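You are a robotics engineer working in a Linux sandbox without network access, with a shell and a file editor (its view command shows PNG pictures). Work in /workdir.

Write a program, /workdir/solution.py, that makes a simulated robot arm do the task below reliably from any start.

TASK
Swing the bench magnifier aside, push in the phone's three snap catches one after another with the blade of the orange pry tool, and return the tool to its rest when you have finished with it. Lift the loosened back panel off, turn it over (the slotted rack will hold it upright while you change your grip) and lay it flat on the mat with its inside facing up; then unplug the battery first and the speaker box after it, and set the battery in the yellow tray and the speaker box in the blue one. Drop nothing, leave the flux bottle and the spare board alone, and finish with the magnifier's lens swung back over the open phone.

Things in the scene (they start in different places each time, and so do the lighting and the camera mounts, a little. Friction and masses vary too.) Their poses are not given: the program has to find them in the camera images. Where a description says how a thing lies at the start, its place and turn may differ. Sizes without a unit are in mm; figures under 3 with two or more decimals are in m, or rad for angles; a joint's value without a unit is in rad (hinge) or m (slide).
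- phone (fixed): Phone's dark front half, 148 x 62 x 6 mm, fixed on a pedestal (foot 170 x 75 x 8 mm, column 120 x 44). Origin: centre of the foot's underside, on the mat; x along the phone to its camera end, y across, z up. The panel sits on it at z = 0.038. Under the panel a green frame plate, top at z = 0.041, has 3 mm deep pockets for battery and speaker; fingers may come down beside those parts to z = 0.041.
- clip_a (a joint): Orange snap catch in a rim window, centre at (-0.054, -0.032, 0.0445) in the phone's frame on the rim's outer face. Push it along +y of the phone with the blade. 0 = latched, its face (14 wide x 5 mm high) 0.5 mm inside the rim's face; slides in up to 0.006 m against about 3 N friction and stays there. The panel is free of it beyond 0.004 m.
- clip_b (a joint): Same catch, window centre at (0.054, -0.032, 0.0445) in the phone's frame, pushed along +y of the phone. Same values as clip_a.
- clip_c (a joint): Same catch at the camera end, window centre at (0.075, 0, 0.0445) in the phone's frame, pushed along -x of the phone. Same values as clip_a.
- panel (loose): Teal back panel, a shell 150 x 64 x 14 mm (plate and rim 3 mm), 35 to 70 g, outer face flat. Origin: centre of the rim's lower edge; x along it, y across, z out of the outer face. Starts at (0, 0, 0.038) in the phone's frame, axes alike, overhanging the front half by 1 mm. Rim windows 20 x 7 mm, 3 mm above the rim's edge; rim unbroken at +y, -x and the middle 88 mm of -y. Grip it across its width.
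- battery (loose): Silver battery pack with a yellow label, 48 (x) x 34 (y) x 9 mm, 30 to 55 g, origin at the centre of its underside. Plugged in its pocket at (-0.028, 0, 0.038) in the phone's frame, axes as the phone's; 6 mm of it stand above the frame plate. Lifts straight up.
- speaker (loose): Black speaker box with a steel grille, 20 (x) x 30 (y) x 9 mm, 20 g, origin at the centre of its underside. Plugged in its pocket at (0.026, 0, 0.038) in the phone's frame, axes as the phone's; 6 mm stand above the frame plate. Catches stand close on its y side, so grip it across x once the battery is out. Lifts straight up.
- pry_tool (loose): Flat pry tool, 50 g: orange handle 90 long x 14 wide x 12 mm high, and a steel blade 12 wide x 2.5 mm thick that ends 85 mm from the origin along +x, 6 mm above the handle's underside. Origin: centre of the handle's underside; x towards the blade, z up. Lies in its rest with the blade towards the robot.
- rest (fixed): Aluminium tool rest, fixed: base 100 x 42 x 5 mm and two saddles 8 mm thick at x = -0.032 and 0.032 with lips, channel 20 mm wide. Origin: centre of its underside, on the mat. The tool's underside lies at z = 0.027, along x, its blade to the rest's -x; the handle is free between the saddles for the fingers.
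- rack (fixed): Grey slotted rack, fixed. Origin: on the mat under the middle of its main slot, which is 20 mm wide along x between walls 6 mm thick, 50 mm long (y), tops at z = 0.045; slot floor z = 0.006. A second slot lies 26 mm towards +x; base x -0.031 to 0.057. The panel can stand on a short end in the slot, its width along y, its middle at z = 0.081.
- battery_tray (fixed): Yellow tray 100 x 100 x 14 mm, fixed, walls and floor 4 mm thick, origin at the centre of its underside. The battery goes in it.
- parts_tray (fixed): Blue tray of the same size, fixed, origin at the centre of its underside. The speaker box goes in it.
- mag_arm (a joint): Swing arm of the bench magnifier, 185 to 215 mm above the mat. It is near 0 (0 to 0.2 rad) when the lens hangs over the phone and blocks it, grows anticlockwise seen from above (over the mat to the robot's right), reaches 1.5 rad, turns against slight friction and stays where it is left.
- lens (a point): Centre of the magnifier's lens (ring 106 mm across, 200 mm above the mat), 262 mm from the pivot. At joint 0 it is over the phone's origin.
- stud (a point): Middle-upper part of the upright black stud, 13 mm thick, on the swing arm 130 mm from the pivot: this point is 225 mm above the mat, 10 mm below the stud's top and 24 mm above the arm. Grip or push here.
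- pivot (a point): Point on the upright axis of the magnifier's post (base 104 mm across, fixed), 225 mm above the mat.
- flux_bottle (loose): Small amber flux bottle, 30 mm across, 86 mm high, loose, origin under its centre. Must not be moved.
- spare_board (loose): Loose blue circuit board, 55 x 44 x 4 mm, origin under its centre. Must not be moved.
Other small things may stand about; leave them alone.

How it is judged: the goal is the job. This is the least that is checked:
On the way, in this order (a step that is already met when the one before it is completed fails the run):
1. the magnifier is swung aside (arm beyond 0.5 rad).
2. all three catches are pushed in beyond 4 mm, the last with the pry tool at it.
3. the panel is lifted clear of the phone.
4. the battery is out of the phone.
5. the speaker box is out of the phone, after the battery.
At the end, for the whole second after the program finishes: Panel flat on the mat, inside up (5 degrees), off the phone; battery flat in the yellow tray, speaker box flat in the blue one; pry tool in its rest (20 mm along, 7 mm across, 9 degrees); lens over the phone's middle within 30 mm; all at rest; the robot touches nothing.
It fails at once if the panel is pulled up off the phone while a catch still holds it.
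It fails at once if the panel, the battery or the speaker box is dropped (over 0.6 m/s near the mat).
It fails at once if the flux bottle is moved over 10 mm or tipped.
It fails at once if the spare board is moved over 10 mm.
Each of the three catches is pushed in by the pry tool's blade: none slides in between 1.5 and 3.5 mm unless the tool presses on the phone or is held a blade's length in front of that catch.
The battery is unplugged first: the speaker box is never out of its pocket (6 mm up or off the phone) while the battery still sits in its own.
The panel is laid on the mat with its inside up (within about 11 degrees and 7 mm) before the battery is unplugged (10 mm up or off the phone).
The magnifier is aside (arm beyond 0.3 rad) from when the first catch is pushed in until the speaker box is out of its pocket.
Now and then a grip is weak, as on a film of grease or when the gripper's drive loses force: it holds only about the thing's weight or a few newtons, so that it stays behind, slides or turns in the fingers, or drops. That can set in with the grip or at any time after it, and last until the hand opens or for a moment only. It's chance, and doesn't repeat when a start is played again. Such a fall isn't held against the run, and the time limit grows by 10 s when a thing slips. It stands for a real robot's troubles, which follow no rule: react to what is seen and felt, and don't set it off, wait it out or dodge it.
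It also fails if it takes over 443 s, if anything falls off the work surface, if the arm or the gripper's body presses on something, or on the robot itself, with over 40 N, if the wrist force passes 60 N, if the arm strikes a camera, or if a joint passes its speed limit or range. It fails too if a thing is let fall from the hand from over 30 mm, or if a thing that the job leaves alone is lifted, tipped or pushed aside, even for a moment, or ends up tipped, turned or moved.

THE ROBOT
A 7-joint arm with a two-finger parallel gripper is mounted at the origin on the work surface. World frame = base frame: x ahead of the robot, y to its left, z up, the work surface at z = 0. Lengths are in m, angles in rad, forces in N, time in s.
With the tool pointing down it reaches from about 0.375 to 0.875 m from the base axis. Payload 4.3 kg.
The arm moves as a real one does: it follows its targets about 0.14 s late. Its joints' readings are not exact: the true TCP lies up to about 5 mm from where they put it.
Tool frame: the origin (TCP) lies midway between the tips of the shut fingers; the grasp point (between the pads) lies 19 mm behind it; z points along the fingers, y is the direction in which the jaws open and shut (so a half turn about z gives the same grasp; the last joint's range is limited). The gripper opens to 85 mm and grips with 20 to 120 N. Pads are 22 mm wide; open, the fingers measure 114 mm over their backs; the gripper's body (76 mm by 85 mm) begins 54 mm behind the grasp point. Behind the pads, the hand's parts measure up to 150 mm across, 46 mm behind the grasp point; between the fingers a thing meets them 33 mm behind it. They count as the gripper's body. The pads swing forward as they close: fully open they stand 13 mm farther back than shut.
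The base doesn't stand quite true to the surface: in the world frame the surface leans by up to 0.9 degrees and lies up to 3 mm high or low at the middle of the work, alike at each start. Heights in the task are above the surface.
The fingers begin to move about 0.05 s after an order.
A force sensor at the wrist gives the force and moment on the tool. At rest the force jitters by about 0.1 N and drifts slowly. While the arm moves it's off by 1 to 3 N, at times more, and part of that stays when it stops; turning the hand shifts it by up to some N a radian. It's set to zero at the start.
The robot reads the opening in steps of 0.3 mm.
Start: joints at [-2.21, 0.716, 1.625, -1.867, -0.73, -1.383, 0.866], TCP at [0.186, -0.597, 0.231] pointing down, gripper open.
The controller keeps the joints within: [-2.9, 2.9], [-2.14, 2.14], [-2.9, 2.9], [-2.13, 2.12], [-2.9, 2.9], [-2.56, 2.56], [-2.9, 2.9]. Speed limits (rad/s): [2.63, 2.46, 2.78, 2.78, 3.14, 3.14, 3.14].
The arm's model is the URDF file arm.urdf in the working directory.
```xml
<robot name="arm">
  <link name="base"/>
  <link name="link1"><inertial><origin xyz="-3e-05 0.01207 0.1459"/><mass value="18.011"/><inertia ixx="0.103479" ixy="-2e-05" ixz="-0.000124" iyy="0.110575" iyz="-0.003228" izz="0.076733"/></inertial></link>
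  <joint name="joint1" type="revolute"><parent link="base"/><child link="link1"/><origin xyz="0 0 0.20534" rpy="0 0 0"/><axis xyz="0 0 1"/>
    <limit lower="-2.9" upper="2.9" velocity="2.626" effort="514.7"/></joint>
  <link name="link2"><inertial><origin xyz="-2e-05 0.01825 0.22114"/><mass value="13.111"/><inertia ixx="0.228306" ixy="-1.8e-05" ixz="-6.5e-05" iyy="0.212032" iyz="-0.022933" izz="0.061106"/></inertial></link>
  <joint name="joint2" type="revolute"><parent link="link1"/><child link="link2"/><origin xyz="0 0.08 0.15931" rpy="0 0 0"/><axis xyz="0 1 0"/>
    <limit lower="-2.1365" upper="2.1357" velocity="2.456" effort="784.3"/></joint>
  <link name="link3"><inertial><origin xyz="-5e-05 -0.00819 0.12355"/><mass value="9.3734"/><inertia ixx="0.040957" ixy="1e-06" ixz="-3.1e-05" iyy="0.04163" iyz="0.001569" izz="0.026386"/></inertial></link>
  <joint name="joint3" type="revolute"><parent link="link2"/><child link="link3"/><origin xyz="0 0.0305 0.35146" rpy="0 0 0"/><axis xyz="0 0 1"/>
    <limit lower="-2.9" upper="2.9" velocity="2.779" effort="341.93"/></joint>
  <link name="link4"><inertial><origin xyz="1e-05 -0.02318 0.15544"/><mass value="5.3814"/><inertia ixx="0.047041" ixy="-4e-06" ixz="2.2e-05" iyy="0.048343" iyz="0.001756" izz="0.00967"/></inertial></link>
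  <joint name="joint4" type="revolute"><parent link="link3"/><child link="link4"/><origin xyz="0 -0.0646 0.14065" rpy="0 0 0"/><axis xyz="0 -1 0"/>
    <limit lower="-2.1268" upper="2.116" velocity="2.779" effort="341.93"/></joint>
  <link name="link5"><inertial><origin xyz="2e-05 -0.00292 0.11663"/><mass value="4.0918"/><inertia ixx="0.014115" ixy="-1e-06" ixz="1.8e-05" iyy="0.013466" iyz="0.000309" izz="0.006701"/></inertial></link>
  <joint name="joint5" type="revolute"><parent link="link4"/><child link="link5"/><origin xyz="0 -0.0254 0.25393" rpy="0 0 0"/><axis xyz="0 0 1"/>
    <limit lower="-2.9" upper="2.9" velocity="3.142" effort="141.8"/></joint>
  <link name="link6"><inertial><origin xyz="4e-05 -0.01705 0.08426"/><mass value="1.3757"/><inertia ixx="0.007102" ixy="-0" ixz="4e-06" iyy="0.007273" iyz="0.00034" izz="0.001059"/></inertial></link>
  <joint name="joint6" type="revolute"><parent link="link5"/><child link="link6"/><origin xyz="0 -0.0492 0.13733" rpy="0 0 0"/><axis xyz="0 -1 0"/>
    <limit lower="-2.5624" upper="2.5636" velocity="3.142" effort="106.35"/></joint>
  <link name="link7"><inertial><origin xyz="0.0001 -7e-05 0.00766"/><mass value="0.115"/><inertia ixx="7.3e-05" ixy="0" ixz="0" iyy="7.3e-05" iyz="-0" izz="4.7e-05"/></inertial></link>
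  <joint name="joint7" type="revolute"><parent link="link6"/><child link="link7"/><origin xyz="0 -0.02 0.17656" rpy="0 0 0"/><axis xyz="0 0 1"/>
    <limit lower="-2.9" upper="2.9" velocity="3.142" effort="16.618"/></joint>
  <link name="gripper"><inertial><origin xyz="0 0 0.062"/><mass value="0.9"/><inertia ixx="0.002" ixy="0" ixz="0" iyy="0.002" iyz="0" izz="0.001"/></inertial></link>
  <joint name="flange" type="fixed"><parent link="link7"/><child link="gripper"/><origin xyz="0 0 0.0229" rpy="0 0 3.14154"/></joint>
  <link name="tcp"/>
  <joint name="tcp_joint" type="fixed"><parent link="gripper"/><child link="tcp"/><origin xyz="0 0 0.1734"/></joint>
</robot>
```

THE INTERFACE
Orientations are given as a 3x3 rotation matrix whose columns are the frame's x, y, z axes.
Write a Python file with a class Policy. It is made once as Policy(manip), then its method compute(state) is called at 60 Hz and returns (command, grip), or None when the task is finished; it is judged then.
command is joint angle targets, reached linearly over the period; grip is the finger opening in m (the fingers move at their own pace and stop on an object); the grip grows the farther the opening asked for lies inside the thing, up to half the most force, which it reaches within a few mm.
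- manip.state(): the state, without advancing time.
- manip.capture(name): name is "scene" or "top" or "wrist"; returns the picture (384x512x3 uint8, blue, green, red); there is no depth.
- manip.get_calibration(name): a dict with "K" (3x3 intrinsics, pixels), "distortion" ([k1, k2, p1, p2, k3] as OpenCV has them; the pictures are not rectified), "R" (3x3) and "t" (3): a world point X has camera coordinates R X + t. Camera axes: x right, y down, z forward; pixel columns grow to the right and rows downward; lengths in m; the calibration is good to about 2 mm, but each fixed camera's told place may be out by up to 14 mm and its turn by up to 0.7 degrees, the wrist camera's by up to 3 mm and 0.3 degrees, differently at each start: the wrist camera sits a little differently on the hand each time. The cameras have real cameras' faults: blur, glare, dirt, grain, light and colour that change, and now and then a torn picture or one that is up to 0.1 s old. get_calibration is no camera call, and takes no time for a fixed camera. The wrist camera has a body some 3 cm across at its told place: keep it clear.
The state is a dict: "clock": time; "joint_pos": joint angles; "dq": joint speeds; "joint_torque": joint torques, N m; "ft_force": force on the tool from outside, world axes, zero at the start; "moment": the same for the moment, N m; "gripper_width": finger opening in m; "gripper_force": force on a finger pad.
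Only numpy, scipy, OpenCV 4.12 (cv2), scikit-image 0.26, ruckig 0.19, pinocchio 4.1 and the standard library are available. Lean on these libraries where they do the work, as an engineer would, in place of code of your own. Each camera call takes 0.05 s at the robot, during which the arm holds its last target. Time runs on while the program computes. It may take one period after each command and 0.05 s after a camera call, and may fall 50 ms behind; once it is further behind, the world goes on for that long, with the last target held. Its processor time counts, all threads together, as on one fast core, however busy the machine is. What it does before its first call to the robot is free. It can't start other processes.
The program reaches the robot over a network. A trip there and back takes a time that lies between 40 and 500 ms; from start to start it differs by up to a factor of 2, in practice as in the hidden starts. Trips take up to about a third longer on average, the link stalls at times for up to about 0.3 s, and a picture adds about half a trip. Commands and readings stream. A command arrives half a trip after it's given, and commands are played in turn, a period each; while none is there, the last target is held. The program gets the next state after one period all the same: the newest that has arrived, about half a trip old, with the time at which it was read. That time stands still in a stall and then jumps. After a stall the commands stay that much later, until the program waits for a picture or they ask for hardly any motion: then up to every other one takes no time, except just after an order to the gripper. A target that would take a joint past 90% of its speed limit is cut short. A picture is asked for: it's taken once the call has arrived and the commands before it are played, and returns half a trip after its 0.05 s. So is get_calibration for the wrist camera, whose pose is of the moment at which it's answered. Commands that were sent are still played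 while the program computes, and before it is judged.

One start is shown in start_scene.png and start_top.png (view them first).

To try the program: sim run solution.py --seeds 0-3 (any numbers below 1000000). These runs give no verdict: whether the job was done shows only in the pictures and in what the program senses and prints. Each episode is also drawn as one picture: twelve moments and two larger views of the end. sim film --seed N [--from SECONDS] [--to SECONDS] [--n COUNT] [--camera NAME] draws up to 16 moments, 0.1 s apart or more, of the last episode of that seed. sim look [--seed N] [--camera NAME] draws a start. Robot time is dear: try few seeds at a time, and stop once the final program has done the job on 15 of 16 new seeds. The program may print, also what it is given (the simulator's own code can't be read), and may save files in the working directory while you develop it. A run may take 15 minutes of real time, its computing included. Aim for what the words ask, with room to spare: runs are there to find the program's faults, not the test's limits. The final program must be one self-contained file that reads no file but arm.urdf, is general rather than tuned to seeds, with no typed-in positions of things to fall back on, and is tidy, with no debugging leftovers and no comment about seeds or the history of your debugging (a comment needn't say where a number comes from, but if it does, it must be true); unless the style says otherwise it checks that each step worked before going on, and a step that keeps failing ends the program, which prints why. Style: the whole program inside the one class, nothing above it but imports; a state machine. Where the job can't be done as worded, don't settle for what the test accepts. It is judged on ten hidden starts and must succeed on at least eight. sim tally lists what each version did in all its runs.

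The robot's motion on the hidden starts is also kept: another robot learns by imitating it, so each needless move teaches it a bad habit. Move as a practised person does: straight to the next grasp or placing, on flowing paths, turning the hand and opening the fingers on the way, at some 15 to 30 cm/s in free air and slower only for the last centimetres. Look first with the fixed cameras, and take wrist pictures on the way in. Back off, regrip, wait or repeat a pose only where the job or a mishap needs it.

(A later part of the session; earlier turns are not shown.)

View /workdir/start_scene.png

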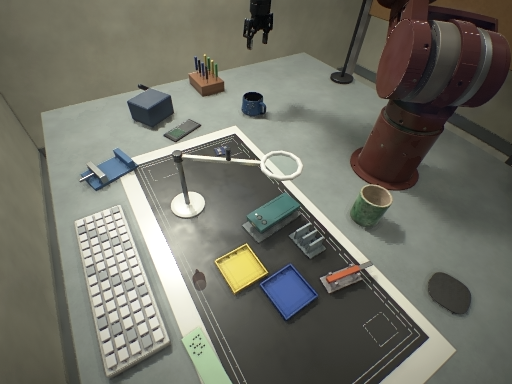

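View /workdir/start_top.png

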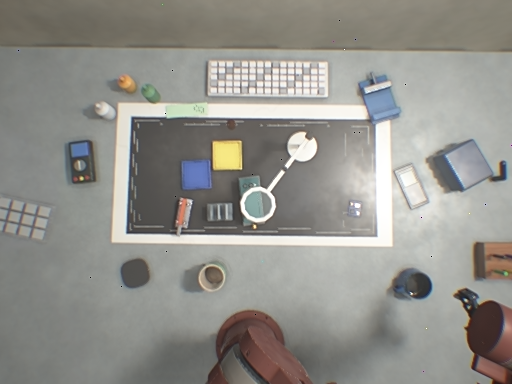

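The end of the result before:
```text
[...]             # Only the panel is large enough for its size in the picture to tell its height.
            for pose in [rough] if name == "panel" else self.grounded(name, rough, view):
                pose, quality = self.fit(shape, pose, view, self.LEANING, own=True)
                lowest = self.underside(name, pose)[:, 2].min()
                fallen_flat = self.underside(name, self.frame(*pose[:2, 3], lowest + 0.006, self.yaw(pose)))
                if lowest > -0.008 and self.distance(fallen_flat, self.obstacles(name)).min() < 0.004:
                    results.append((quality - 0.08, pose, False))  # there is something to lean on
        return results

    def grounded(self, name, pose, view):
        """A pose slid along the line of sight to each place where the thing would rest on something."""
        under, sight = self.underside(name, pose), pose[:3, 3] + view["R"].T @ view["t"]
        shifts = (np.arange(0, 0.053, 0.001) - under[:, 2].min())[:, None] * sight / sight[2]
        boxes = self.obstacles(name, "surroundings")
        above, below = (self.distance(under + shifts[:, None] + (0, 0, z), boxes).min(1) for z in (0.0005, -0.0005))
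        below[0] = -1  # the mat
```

```bash
cd /workdir && cat -n solution.py | sed -n 1,480p
```

```bash
cd /workdir && cat -n solution.py | sed -n 481,950p
```

```bash
cd /workdir && cat -n solution.py | sed -n 951,1430p
```

```text
     1	import itertools
     2	
     3	import cv2
     4	import numpy as np
     5	import pinocchio as pin
     6	from scipy.spatial.transform import Rotation
     7	
     8	
     9	class Policy:
    10	    """Opens a phone and sorts its parts.
    11	
    12	    A state machine: each state is a generator method that yields once per control period and
    13	    returns the name of the next state. The job runs through
    14	
    15	        survey, swing_aside, take_tool, sight_phone, push_catch (three times), return_tool,
    16	        sight_rack, take_panel, rack_panel, regrip_panel, lay_panel,
    17	        take_part and tray_part (twice), swing_back, withdraw
    18	
    19	    and a mishap leads to recover and search, which rejoin it where the things' places require.
    20	
    21	    Poses are 4x4 matrices in the base frame, with z = 0 on the mat. A "way" is a waypoint of the
    22	    hand: x, y, z, heading (the side that the wrist camera is on), tilt (of the hand towards that
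    23	    side), roll, and the angle of joint 3.
    24	    """
    25	
    26	    class GiveUp(Exception):
    27	        """The job can't go on."""
    28	
    29	    class Mishap(Exception):
    30	        """The hand bumped into something or lost its grip."""
    31	
    32	    # The arm.
    33	    PERIOD = 1 / 60
    34	    JOINT_RANGE = np.array([2.9, 2.14, 2.9, 2.12, 2.9, 2.56, 2.9])
    35	    JOINT_SPEED = np.array([2.63, 2.46, 2.78, 2.78, 3.14, 3.14, 3.14])
    36	    SOLVED = [0, 1, 3, 4, 5, 6]
    37	    ELBOW = -1.0  # joint 3: with the elbow out to the left the hand reaches the mat's near edge
    38	    SURFACE = 0.0026  # how high the surface lies by the joint readings, measured by touch
    39	    FAST, NEAR, FINE = 0.28, 0.12, 0.035  # m/s
    40	    TURN = 1.5  # rad/s
    41	    BUMP = 28.0  # N
    42	    ROOM = 0.028  # kept round the hand on its way, where it can be
    43	    OPEN, FINGER_SPEED = 0.085, 0.14
    44	    SQUEEZE = 0.0012  # about 22 N; a harder grip drives the pads forward on to the thing's support
    45	    LIGHT = 0.0001  # the squeeze for setting down, at which a thing yields in the fingers
    46	    FLEX = 0.0004  # how far that grip carries the pads forward
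    47	    DRIFT = 0.001  # the tilted hand drifts this far outwards as it starts to rise
    48	    GAP = 0.0005  # a thing is let go this far above its place, as the arm is very stiff
    49	
    50	    # The cameras. Colours are weights of blue, green and red that make a thing stand out.
    51	    WHITE, DARK, SILVER = (0.2, 0.6, 0.2), (-0.2, -0.6, -0.2), (1.0, 0.0, 0.0)
    52	    TEAL, DIM_TEAL, ORANGE = (0.4, 0.6, -1.0), (0.35, 0.45, -1.05), (-0.7, -0.3, 1.0)
    53	    YELLOW, BLUE = (-1.0, 0.5, 0.5), (1.0, -0.3, -0.7)
    54	    FRINGE = (0.0068, 0.0, -0.0052)  # the wrist lens's colour fringing, as a scale per channel
    55	    CELL = 0.003  # grid of the plan views made from the fixed cameras
    56	    REACHES = (6, 4, 3, 2.5, 2.5)  # pixels within which a fit looks for edges, round by round
    57	    FAR_REACHES = (20, 14, 10, 8) + REACHES
    58	    LEVEL = (0.02, 0.02, 0.0003, 0.001, 0.001, 0.2)  # freedom of a thing that stands level
    59	    LOOSE = (0.02, 0.02, 0.015, 0.15, 0.15, 0.2)  # of one that has fallen
    60	    LEANING = (0.01, 0.01, 0.002, 0.1, 0.1, 0.1)  # of one that leans on something
    61	    GRIPPED = (0.0005, 0.0005, 0.0004, 0.002, 0.004, 0.005)  # of one in a grip that has held
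    62	    SLIPPED = np.array([0.003, 0.0005, 0.003, 0.004, 0.04, 0.005])  # and in one that may not have
    63	    # Edges of one half of the open hand as the wrist camera sees them (tool frame, mm).
    64	    HAND_EDGES = np.array([
    65	        [8.6, 8.9, -72.3, 8.8, 18.1, -72.6], [18.2, 20.0, -86.0, 17.2, 30.1, -73.5],
    66	        [-10.8, 42.7, -35.1, -10.4, 42.7, -15.4], [-8.3, 42.7, -14.7, 6.0, 42.6, -14.6],
    67	        [9.4, 44.1, -15.9, 9.7, 49.3, -16.1], [6.6, 55.6, -23.6, 7.3, 55.4, -42.0],
    68	        [10.1, 74.4, -70.0, 10.1, 71.6, -91.4]]).reshape(-1, 2, 3) / 1000
    69	
    70	    # The job.
    71	    CATCHES = ((-0.054, -0.032, np.pi / 2), (0.054, -0.032, np.pi / 2), (0.075, 0.0, np.pi))
    72	    CATCH_HEIGHT, CATCH_STOP, STANDOFF = 0.0445, 0.0065, 0.022
    73	    BLADE_TIP = (0.085, 0.0, 0.006)
    74	    REGRIP_TILTS = (0.79, 0.7, 0.6)  # of the hand at the standing panel: the first that the arm can reach
    75	    STUD_RADIUS, ASIDE = 0.13, 1.38
    76	    SEATS = {"panel": 0.0, "battery": -0.028, "speaker": 0.026}  # x on the phone
    77	    TRAYS = {"battery": "yellow tray", "speaker": "blue tray"}
    78	    SIZES = {"tool": (0.09, 0.014, 0.012), "panel": (0.15, 0.064, 0.014),
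    79	             "battery": (0.048, 0.034, 0.009), "speaker": (0.02, 0.03, 0.009)}
    80	    TRIES = 5
    81	
    82	    def __init__(self, manip):
    83	        cv2.setNumThreads(1)
    84	        self.manip = manip
    85	        self.model = pin.buildModelFromUrdf("arm.urdf")
    86	        self.data = self.model.createData()
    87	        self.tcp = self.model.getFrameId("tcp")
    88	        self.grid_x = np.arange(0.25, 0.93, self.CELL, dtype=np.float32)
    89	        self.grid_y = np.arange(-0.57, 0.6, self.CELL, dtype=np.float32)
    90	        self.linear = np.float32(255 * (np.arange(256) / 255) ** 2.2)
    91	        self.shapes = self.make_shapes()
    92	        self.solids = self.make_solids()
    93	        self.stencils = self.make_stencils()
    94	
    95	        self.poses = {}  # where each thing is
    96	        self.surveyed = {}  # where the fixed cameras put it
    97	        self.sighted = {}  # by how much the wrist camera found that wrong
    98	        self.tool_home = None
    99	        self.catches_left = list(self.CATCHES)
   100	        self.parts_left = list(self.TRAYS)
   101	        self.wanted = None  # the thing being worked on
   102	        self.sure = True  # False once it may have shifted in the fingers, or while it lies aslant
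   103	        self.held = None  # the thing in the fingers
   104	        self.in_hand = None  # its pose in the tool frame
   105	        self.opening = self.firm = self.OPEN  # the opening ordered; the one that holds the thing firmly
   106	        self.grip_force = 0.0  # the most that this grip has had
   107	        self.mishap = self.interrupted = None  # what went wrong last, and in which state
   108	        self.leaving = []  # legs that take the hand clear of where it is
   109	        self.failures = {}
   110	        self.enter("survey")
   111	
   112	    def compute(self, state):
   113	        self.state = state
   114	        self.watch_grip()
   115	        while self.state_name != "done":
   116	            try:
   117	                next(self.steps)
   118	                return self.q, self.opening
   119	            except StopIteration as finished:
   120	                self.enter(finished.value)
   121	            except self.Mishap as mishap:
   122	                self.mishap, self.interrupted = str(mishap), self.state_name
   123	                self.enter("recover")
   124	            except self.GiveUp as reason:
   125	                print(f"Stopped in state {self.state_name}: {reason}")
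   126	                break
   127	        return None
   128	
   129	    def enter(self, name):
   130	        self.state_name = name
   131	        if name != "done":
   132	            self.steps = getattr(self, name)()
   133	
   134	    def watch_grip(self):
   135	        """Notes a firm grip that slackens, as the thing may then have moved in the fingers."""
   136	        if self.held and self.opening == self.firm:
   137	            self.grip_force = max(self.grip_force, self.state["gripper_force"])
   138	            if self.sure and self.state["gripper_force"] < 0.87 * self.grip_force:
   139	                self.sure = False
   140	                print(f"{self.state['clock']:.1f} s: the grip on the {self.held} slackened")
   141	
   142	    def failed(self, what):
   143	        """Counts a failed step; one that keeps failing ends the program."""
   144	        self.failures[what] = self.failures.get(what, 0) + 1
   145	        if self.failures[what] >= self.TRIES:
   146	            raise self.GiveUp(f"{what}, {self.TRIES} times")
   147	        print(f"{self.state['clock']:.1f} s: {what}")
   148	
   149	    # ------------------------------------------------------------------ states
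   150	
   151	    def survey(self):
   152	        """Finds everything with the fixed cameras and calibrates the wrist camera's mount."""
   153	        self.q = np.array(self.state["joint_pos"])
   154	        self.at = self.way(self.hand_pose(self.q))
   155	        self.at[6] = self.q[2]
   156	        self.wrist = self.manip.get_calibration("wrist")
   157	        told = np.eye(4)
   158	        told[:3, :3], told[:3, 3] = self.wrist["R"], self.wrist["t"]
   159	        self.mount = np.linalg.inv(told @ self.frame(z=self.SURFACE) @ self.hand_pose(self.q))
   160	        self.cameras = {name: self.manip.get_calibration(name) for name in ("top", "scene")}
   161	        while not self.find_layout({name: self.manip.capture(name) for name in self.cameras}):
   162	            self.failed("the fixed cameras don't show all the things")
   163	            yield
   164	        while not self.calibrate_mount(self.manip.capture("wrist")):
   165	            self.failed("the wrist camera doesn't show the fingers")
   166	            yield
   167	        return "swing_aside"
   168	
   169	    def swing_aside(self):
   170	        arrived = yield from self.swing(self.ASIDE)
   171	        return "take_tool" if arrived else "swing_aside"
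   172	
   173	    def take_tool(self):
   174	        """Grips the pry tool, with its tail towards the wrist camera."""
   175	        if self.tool_home is None:
   176	            hover = self.poses["tool"] @ self.frame(0.02, 0, 0.07, np.pi) @ self.hand()
   177	            yield from self.travel(hover, opening=0.04)
   178	            yield from self.sight("tool", span=0.02, turn=0.15, least=0.5)
   179	            self.tool_home = self.poses["rest"] = self.poses["tool"]
   180	        ready = self.in_place("tool") and self.sure
   181	        yield from self.pick("tool")
   182	        return "sight_phone" if ready else "return_tool"
   183	
   184	    def sight_phone(self):
   185	        """Measures the phone, and checks the tool in the hand, on the way to the catches."""
   186	        yield from self.travel(self.poses["phone"] @ self.frame(0, 0.075, 0.1, -np.pi / 2) @ self.hand())
   187	        view = yield from self.sight("phone", span=0.02, turn=0.45, least=0.7)
   188	        self.locate("bottle", view, span=0.01, turn=0.0, least=0.65)
   189	        self.check_held(view)
   190	        return "push_catch" if self.sure else "return_tool"
   191	
   192	    def push_catch(self):
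   193	        """Pushes the next catch in until its stop is felt."""
   194	        miss = f"catch {len(self.CATCHES) - len(self.catches_left) + 1} didn't go in"
   195	        x, y, direction = self.catches_left[0]
   196	        aim = (0, 0, 0.0015, -0.0015, 0)[self.failures.get(miss, 0)]
   197	        window = self.poses["phone"] @ self.frame(x, y, self.CATCH_HEIGHT + aim, direction)
   198	        at_rim, feed = self.plan_push(window)
   199	        standoff = at_rim - self.STANDOFF * feed
   200	        yield from self.travel(self.pose(standoff), (at_rim - 0.012 * feed, self.NEAR / 2), (at_rim - 0.003 * feed, self.FINE))
   201	        self.leaving = [(standoff, self.NEAR / 2)]
   202	        if not self.sure:
   203	            return "return_tool"
   204	        depth = yield from self.press(at_rim, feed, window[:3, 0])
   205	        if depth is None or depth < self.CATCH_STOP - 0.002:
   206	            self.failed(miss)
   207	            self.sure = False
   208	            return "return_tool"
   209	        self.catches_left.pop(0)
   210	        return "push_catch" if self.catches_left and self.sure else "return_tool"
   211	
   212	    def return_tool(self):
   213	        """Lays the tool in its rest: when it's finished with, or to take a fresh grip."""
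   214	        if not self.sure:
   215	            yield from self.present(self.tool_home, 0.05)
   216	        yield from self.lower(self.tool_home, 0.04, 0.035)
   217	        lies_well = yield from self.confirm("tool")
   218	        if not lies_well:
   219	            return "search"
   220	        if not self.catches_left:
   221	            return "sight_rack"
   222	        self.failed("the tool needs a fresh grip")
   223	        return "take_tool"
   224	
   225	    def sight_rack(self):
   226	        self.wanted = None
   227	        x, y = self.poses["rack"][:2, 3]
   228	        aside = np.clip((self.at[1] + self.poses["phone"][1, 3]) / 2 - y, -0.04, 0.04)
   229	        yield from self.travel(self.frame(x - 0.05, y + aside, 0.11) @ self.hand(), opening=self.OPEN)
   230	        yield from self.sight("rack", span=0.012, turn=0.15, least=0.55)
   231	        return "take_panel"
   232	
   233	    def take_panel(self):
   234	        """Grips the panel across its width, with the hand tilted for the turn to come."""
   235	        self.wanted = "panel"
   236	        grasp, from_inside = self.plan_panel_grasp()
   237	        yield from self.approach(grasp, self.OPEN, 0.09 if self.standing(self.poses["panel"]) else 0.035)
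   238	        yield from self.grip("panel", self.SIZES["panel"][1])
   239	        return "lay_panel" if from_inside else "rack_panel"
   240	
   241	    def rack_panel(self):
   242	        """Stands the panel in the rack and measures how it leans there."""
   243	        _, slot = self.best_slot(self.in_hand)
   244	        seen = slot is not None and (yield from self.present(slot, 0.065))
   245	        if seen and not self.sure:
   246	            _, slot = self.best_slot(self.in_hand)
   247	        if not seen or slot is None:
   248	            self.failed("the panel is held so that it can't go in the rack")
   249	            return "lay_panel"
   250	        yield from self.lower(slot, self.OPEN, 0.047)
   251	        view = yield from self.look()
   252	        pose, quality = self.fit_standing(self.poses["panel"], view)
   253	        if quality < (0.45 if self.sure else 0.65):
   254	            self.failed("the panel isn't standing in the rack")
   255	            return "search"
   256	        self.poses["panel"], self.sure = pose, True
   257	        return "regrip_panel"
   258	
   259	    def regrip_panel(self):
   260	        """Swings the open hand over the standing panel and grips it from its inner side."""
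   261	        for tilt in self.REGRIP_TILTS:
   262	            start, end = self.at, self.way(self.panel_grasp(self.poses["panel"], self.at[3], tilt))
   263	            legs = [(start + s * (end - start) + 0.05 * np.sin(np.pi * s) ** 0.7 * np.eye(7)[2], self.NEAR)
   264	                    for s in np.arange(1, 8) / 8] + [(end, self.NEAR / 2)]
   265	            if self.solve(legs, margin=0.05):
   266	                break
   267	        self.leaving = []
   268	        yield from self.move(*legs)
   269	        yield from self.grip("panel", self.SIZES["panel"][1])
   270	        return "lay_panel"
   271	
   272	    def lay_panel(self):
   273	        """Lays the panel on the mat, on the face that is turned away from the hand."""
   274	        if not self.sure:
   275	            yield from self.present(self.plan_laying(), 0.06)
   276	        yield from self.lower(self.plan_laying(), 0.08, 0.04)
   277	        lies_well = yield from self.confirm("panel")
   278	        return "take_part" if lies_well else "search"
   279	
   280	    def take_part(self):
   281	        yield from self.pick(self.parts_left[0])
   282	        return "tray_part"
   283	
   284	    def tray_part(self):
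   285	        """Sets the held part in the middle of its tray, square to it, with room and little turning."""
   286	        name, boxes = self.parts_left[0], self.obstacles(*self.TRAYS.values())
   287	
   288	        def cost(spot):
   289	            hand = spot @ np.linalg.inv(self.in_hand)
   290	            room = self.clearance([self.way(hand)], boxes, self.firm + 0.014)[0]
   291	            return abs(self.way(hand)[3] - self.at[3]) + 150 * max(0.02 - room, 0) + 100 * (not self.reachable(hand))
   292	
   293	        spots = [self.poses[self.TRAYS[name]] @ self.frame(z=0.004, yaw=a) for a in np.arange(4) * np.pi / 2]
   294	        yield from self.lower(min(spots, key=cost), self.firm + 0.014, 0.035)
   295	        lies_well = yield from self.confirm(name)
   296	        return self.next_part() if lies_well else "search"
   297	
   298	    def next_part(self):
   299	        self.parts_left.pop(0)
   300	        return "take_part" if self.parts_left else "swing_back"
   301	
   302	    def swing_back(self):
   303	        self.wanted = None
   304	        arrived = yield from self.swing(0.0)
   305	        return "withdraw" if arrived else "swing_back"
   306	
   307	    def withdraw(self):
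   308	        yield from self.move(*self.leaving)
   309	        yield from self.settle()
   310	        return "done"
   311	
   312	    def recover(self):
   313	        """After a mishap: goes on if the thing is still in the hand, else looks for it."""
   314	        self.failed(self.mishap)
   315	        if self.held:
   316	            self.opening, self.sure = self.firm, False
   317	            yield from self.wait(0.7)
   318	        yield from self.settle()
   319	        self.leaving = self.rise(0.03)
   320	        if self.held and not self.empty_handed():
   321	            return "return_tool" if self.held == "tool" else self.interrupted
   322	        if self.held:
   323	            self.held, self.opening = None, self.firm + 0.008
   324	        return "search" if self.wanted else self.interrupted
   325	
   326	    def search(self):
   327	        """Finds the wanted thing with the wrist camera and picks the job up from where it lies."""
   328	        name = self.wanted
   329	        last, tall = self.poses[name], name == "panel" and abs(self.poses[name][2, 0]) > 0.4
   330	        if tall and self.at[2] < 0.18:
   331	            self.leaving = self.rise(0.18 - self.at[2])
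   332	        for offset in ((0, 0), (0, 0.13), (0, -0.13), (0.11, 0), (-0.11, 0)):
   333	            view = yield from self.look_at(last[:2, 3] + offset, 0.2 if tall else 0.13)
   334	            quality = self.find(name, view)
   335	            if quality > 0.55 and not (quality > 0.68 and self.in_place(name)):
   336	                x, y, z = self.poses[name][:3, 3]
   337	                view = yield from self.look_at((x, y), 0.2 if self.standing(self.poses[name]) else z + 0.09)
   338	                quality = self.find(name, view)
   339	            if quality > 0.68:
   340	                break
   341	        else:
   342	            raise self.GiveUp(f"the {name} can't be found")
   343	        if name == "tool":
   344	            return "sight_rack" if self.in_place(name) and not self.catches_left else "take_tool"
   345	        if name == "panel":
   346	            return "take_part" if self.in_place(name) else "take_panel"
   347	        return self.next_part() if self.in_place(name) else "take_part"
   348	
   349	    # ------------------------------------------------------------------ actions
   350	
   351	    def swing(self, angle):
   352	        """Turns the magnifier to a joint angle, its stud loose between the fingers; True if it got there."""
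   353	        def at_stud(direction, z):
   354	            pivot = self.poses["magnifier"][:2, 3]
   355	            return self.frame(*pivot, z, direction) @ self.frame(self.STUD_RADIUS, yaw=np.pi) @ self.hand()
   356	
   357	        yield from self.travel(at_stud(self.yaw(self.poses["magnifier"]), 0.275), opening=0.05)
   358	        view = yield from self.sight("magnifier", span=0.026, turn=0.05)
   359	        if "phone" not in self.sighted:
   360	            self.locate("phone", view, span=0.02, turn=0.45)
   361	        start = self.yaw(self.poses["magnifier"])
   362	        x, y = self.poses["phone"][:2, 3] - self.poses["magnifier"][:2, 3]
   363	        end = start + self.wrap(np.arctan2(y, x) + angle - start)
   364	        yield from self.move((at_stud(start, 0.25), self.NEAR), (at_stud(start, 0.215), self.NEAR),
   365	                             opening=(1.9, 0.0155), blend=0.3)
   366	        yield from self.wait(0.2)
   367	        yield from self.move(*[(at_stud(a, 0.215), 0.15) for a in np.linspace(start, end, 15)[1:]], blend=0.6)
   368	        yield from self.wait(0.15)
   369	        self.opening, self.leaving = 0.05, self.rise(0.045)
   370	        self.poses["magnifier"] = self.frame(*self.poses["magnifier"][:3, 3], end)
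   371	        yield from self.sight("magnifier", span=0.002, turn=0.08)
   372	        if abs(self.wrap(self.yaw(self.poses["magnifier"]) - end)) < 0.06:
   373	            return True
   374	        self.failed("the magnifier didn't go where it was swung")
   375	        return False
   376	
   377	    def press(self, at_rim, feed, inward):
   378	        """Feeds the blade in, slowly near the catch's stop; the depth at which it's stopped, or None."""
   379	        sent, rest = (self.at - at_rim)[:3] @ inward, -self.state["ft_force"] @ inward
   380	        while sent < self.CATCH_STOP + 0.006:
   381	            sent += (0.01 if sent < self.CATCH_STOP else 0.003) * self.PERIOD
   382	            yield from self.step_to(at_rim + sent * feed)
   383	            depth = (self.hand_pose(self.state["joint_pos"])[:3, 3] - at_rim[:3]) @ inward
   384	            force = -self.state["ft_force"] @ inward
   385	            if depth < -0.002:
   386	                rest += 0.2 * (force - rest)
   387	            elif force - rest > 6:
   388	                yield from self.step_to(at_rim + (depth - 0.0005) * feed)
   389	                return depth
   390	        return None
   391	
   392	    def pick(self, name):
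   393	        self.wanted = name
   394	        grasp, width, opening = self.plan_grasp(name)
   395	        yield from self.approach(grasp, opening, 0.03)
   396	        yield from self.grip(name, width)
   397	
   398	    def approach(self, grasp, opening, height):
   399	        """Comes down on a grasp from a height above it; the last of the way by touch if the thing lies aslant."""
   400	        if self.sure and self.length(self.way(grasp) - self.at) < 0.012 and self.opening >= opening:
   401	            return (yield from self.move((grasp, self.FINE)))  # the fingers are round it already
   402	        short = 0.0 if self.sure else 0.003
   403	        yield from self.travel(self.frame(z=height) @ grasp, *self.descent(self.frame(z=short) @ grasp), opening=opening)
   404	        if short:
   405	            yield from self.feel_down(short)
   406	
   407	    def grip(self, name, width):
   408	        """Closes the fingers on a thing until they press on it firmly; a weak grip is taken afresh once."""
   409	        wide, self.firm = self.opening, width - self.SQUEEZE
   410	        for last_try in (False, True):
   411	            for self.opening in self.firm + (wide - self.firm) * np.linspace(1, 0, 24) ** 2:
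   412	                yield
   413	            for _ in range(round(1.2 / self.PERIOD)):
   414	                if self.state["gripper_force"] < 12:
   415	                    yield
   416	            if self.state["gripper_force"] >= 12:
   417	                break
   418	            missed, self.opening = self.empty_handed(), wide
   419	            yield from self.wait(0.3)
   420	            if missed or last_try:
   421	                raise self.Mishap(f"the fingers got no firm grip on the {name}")
   422	            self.failed(f"the grip on the {name} is weak")
   423	        self.held, self.grip_force = name, 0.0
   424	        self.in_hand = self.frame(z=self.FLEX) @ np.linalg.inv(self.hand_pose(self.state["joint_pos"])) @ self.poses[name]
   425	        self.in_hand[1, 3] -= self.apply(self.in_hand, [0, 0, self.SIZES[name][2] / 2])[1]
   426	        clear = 0.06 if self.standing(self.poses[name]) else 0.03
   427	        self.leaving = self.rise(0.008, self.FINE) + self.rise(clear)
   428	        if name == "panel" and not self.standing(self.poses[name]):
   429	            inward = -self.DRIFT * np.r_[self.at[:2] / np.hypot(*self.at[:2]), np.zeros(5)]
   430	            self.leaving = [(way + inward, speed) for way, speed in
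   431	                            self.rise(0.003, self.FINE / 2) + self.rise(0.01, self.FINE) + self.rise(clear)]
   432	
   433	    def empty_handed(self):
   434	        return self.state["gripper_force"] < 0.6 and self.state["gripper_width"] < self.opening + 0.0005
   435	
   436	    def present(self, spot, height):
   437	        """Brings the held thing over a spot and checks there how it sits in the fingers; False if that isn't seen."""
   438	        yield from self.travel(self.frame(z=height) @ spot @ np.linalg.inv(self.in_hand))
   439	        return self.check_held((yield from self.look()))
   440	
   441	    def lower(self, spot, opening, entry):
   442	        """Carries the held thing to the entry height over a spot, lowers it with a light grip and lets go."""
   443	        place = self.frame(z=self.GAP) @ spot @ np.linalg.inv(self.in_hand)
   444	        legs = self.legs_to(self.frame(z=entry) @ place) + self.descent(place)
   445	        yield from self.move(*legs, opening=(len(legs) - 1.7, self.firm + self.SQUEEZE - self.LIGHT))
   446	        yield from self.wait(0.2)
   447	        if not self.sure and self.held not in self.TRAYS:
   448	            self.check_held((yield from self.look()))
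   449	            if (self.pose(self.at) @ self.in_hand - spot)[2, 3] > 0.015:
   450	                raise self.Mishap(f"the {self.held} didn't come down on its place")
   451	        self.poses[self.held], self.held = spot, None
   452	        self.opening = self.firm + self.SQUEEZE + 0.0006
   453	        yield from self.wait(0.12)
   454	        self.opening, self.leaving = opening, self.rise(0.03)
   455	        yield from self.wait(0.1)
   456	
   457	    def confirm(self, name):
   458	        """Looks at a thing just let go; True if it lies where the job wants it."""
   459	        view = yield from self.look()
   460	        shape, expected = self.shapes[name], self.poses[name]
   461	        if name in self.TRAYS:
   462	            self.locate(self.TRAYS[name], view, span=0.01, turn=0.12)
   463	            face = np.mgrid[-0.42:0.42:9j, -0.42:0.42:9j, 1:2].reshape(3, -1).T * self.SIZES[name]
   464	            light, tray_colour = self.light(view, expected, face), self.shapes[self.TRAYS[name]][0][1]
   465	            seen = np.mean(light @ tray_colour < 0.3 * light.mean(1)) > 0.15
   466	        else:
   467	            pose, quality = self.fit(shape, self.sweep(shape, view, [expected], np.eye(3)[:2], 0.004)[0], view, self.LEVEL)
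   468	            seen = quality > (0.3 if self.looks_right(name, pose, view) else 0.5)
   469	            seen = seen and (name == "tool" or self.inside_up(pose, view))
   470	            if seen:
   471	                self.poses[name] = self.nudge(expected, [*(pose - expected)[:2, 3], 0, 0, 0, self.yaw(pose) - self.yaw(expected)])
   472	        if not seen:
   473	            self.failed(f"the {name} isn't seen to lie where it was put")
   474	            return False
   475	        self.sure = True
   476	        return self.in_place(name)
   477	
   478	    def feel_down(self, reach):
   479	        """Creeps down by up to reach; on touching, stops 1.5 mm back."""
   480	        yield from self.settle()
```

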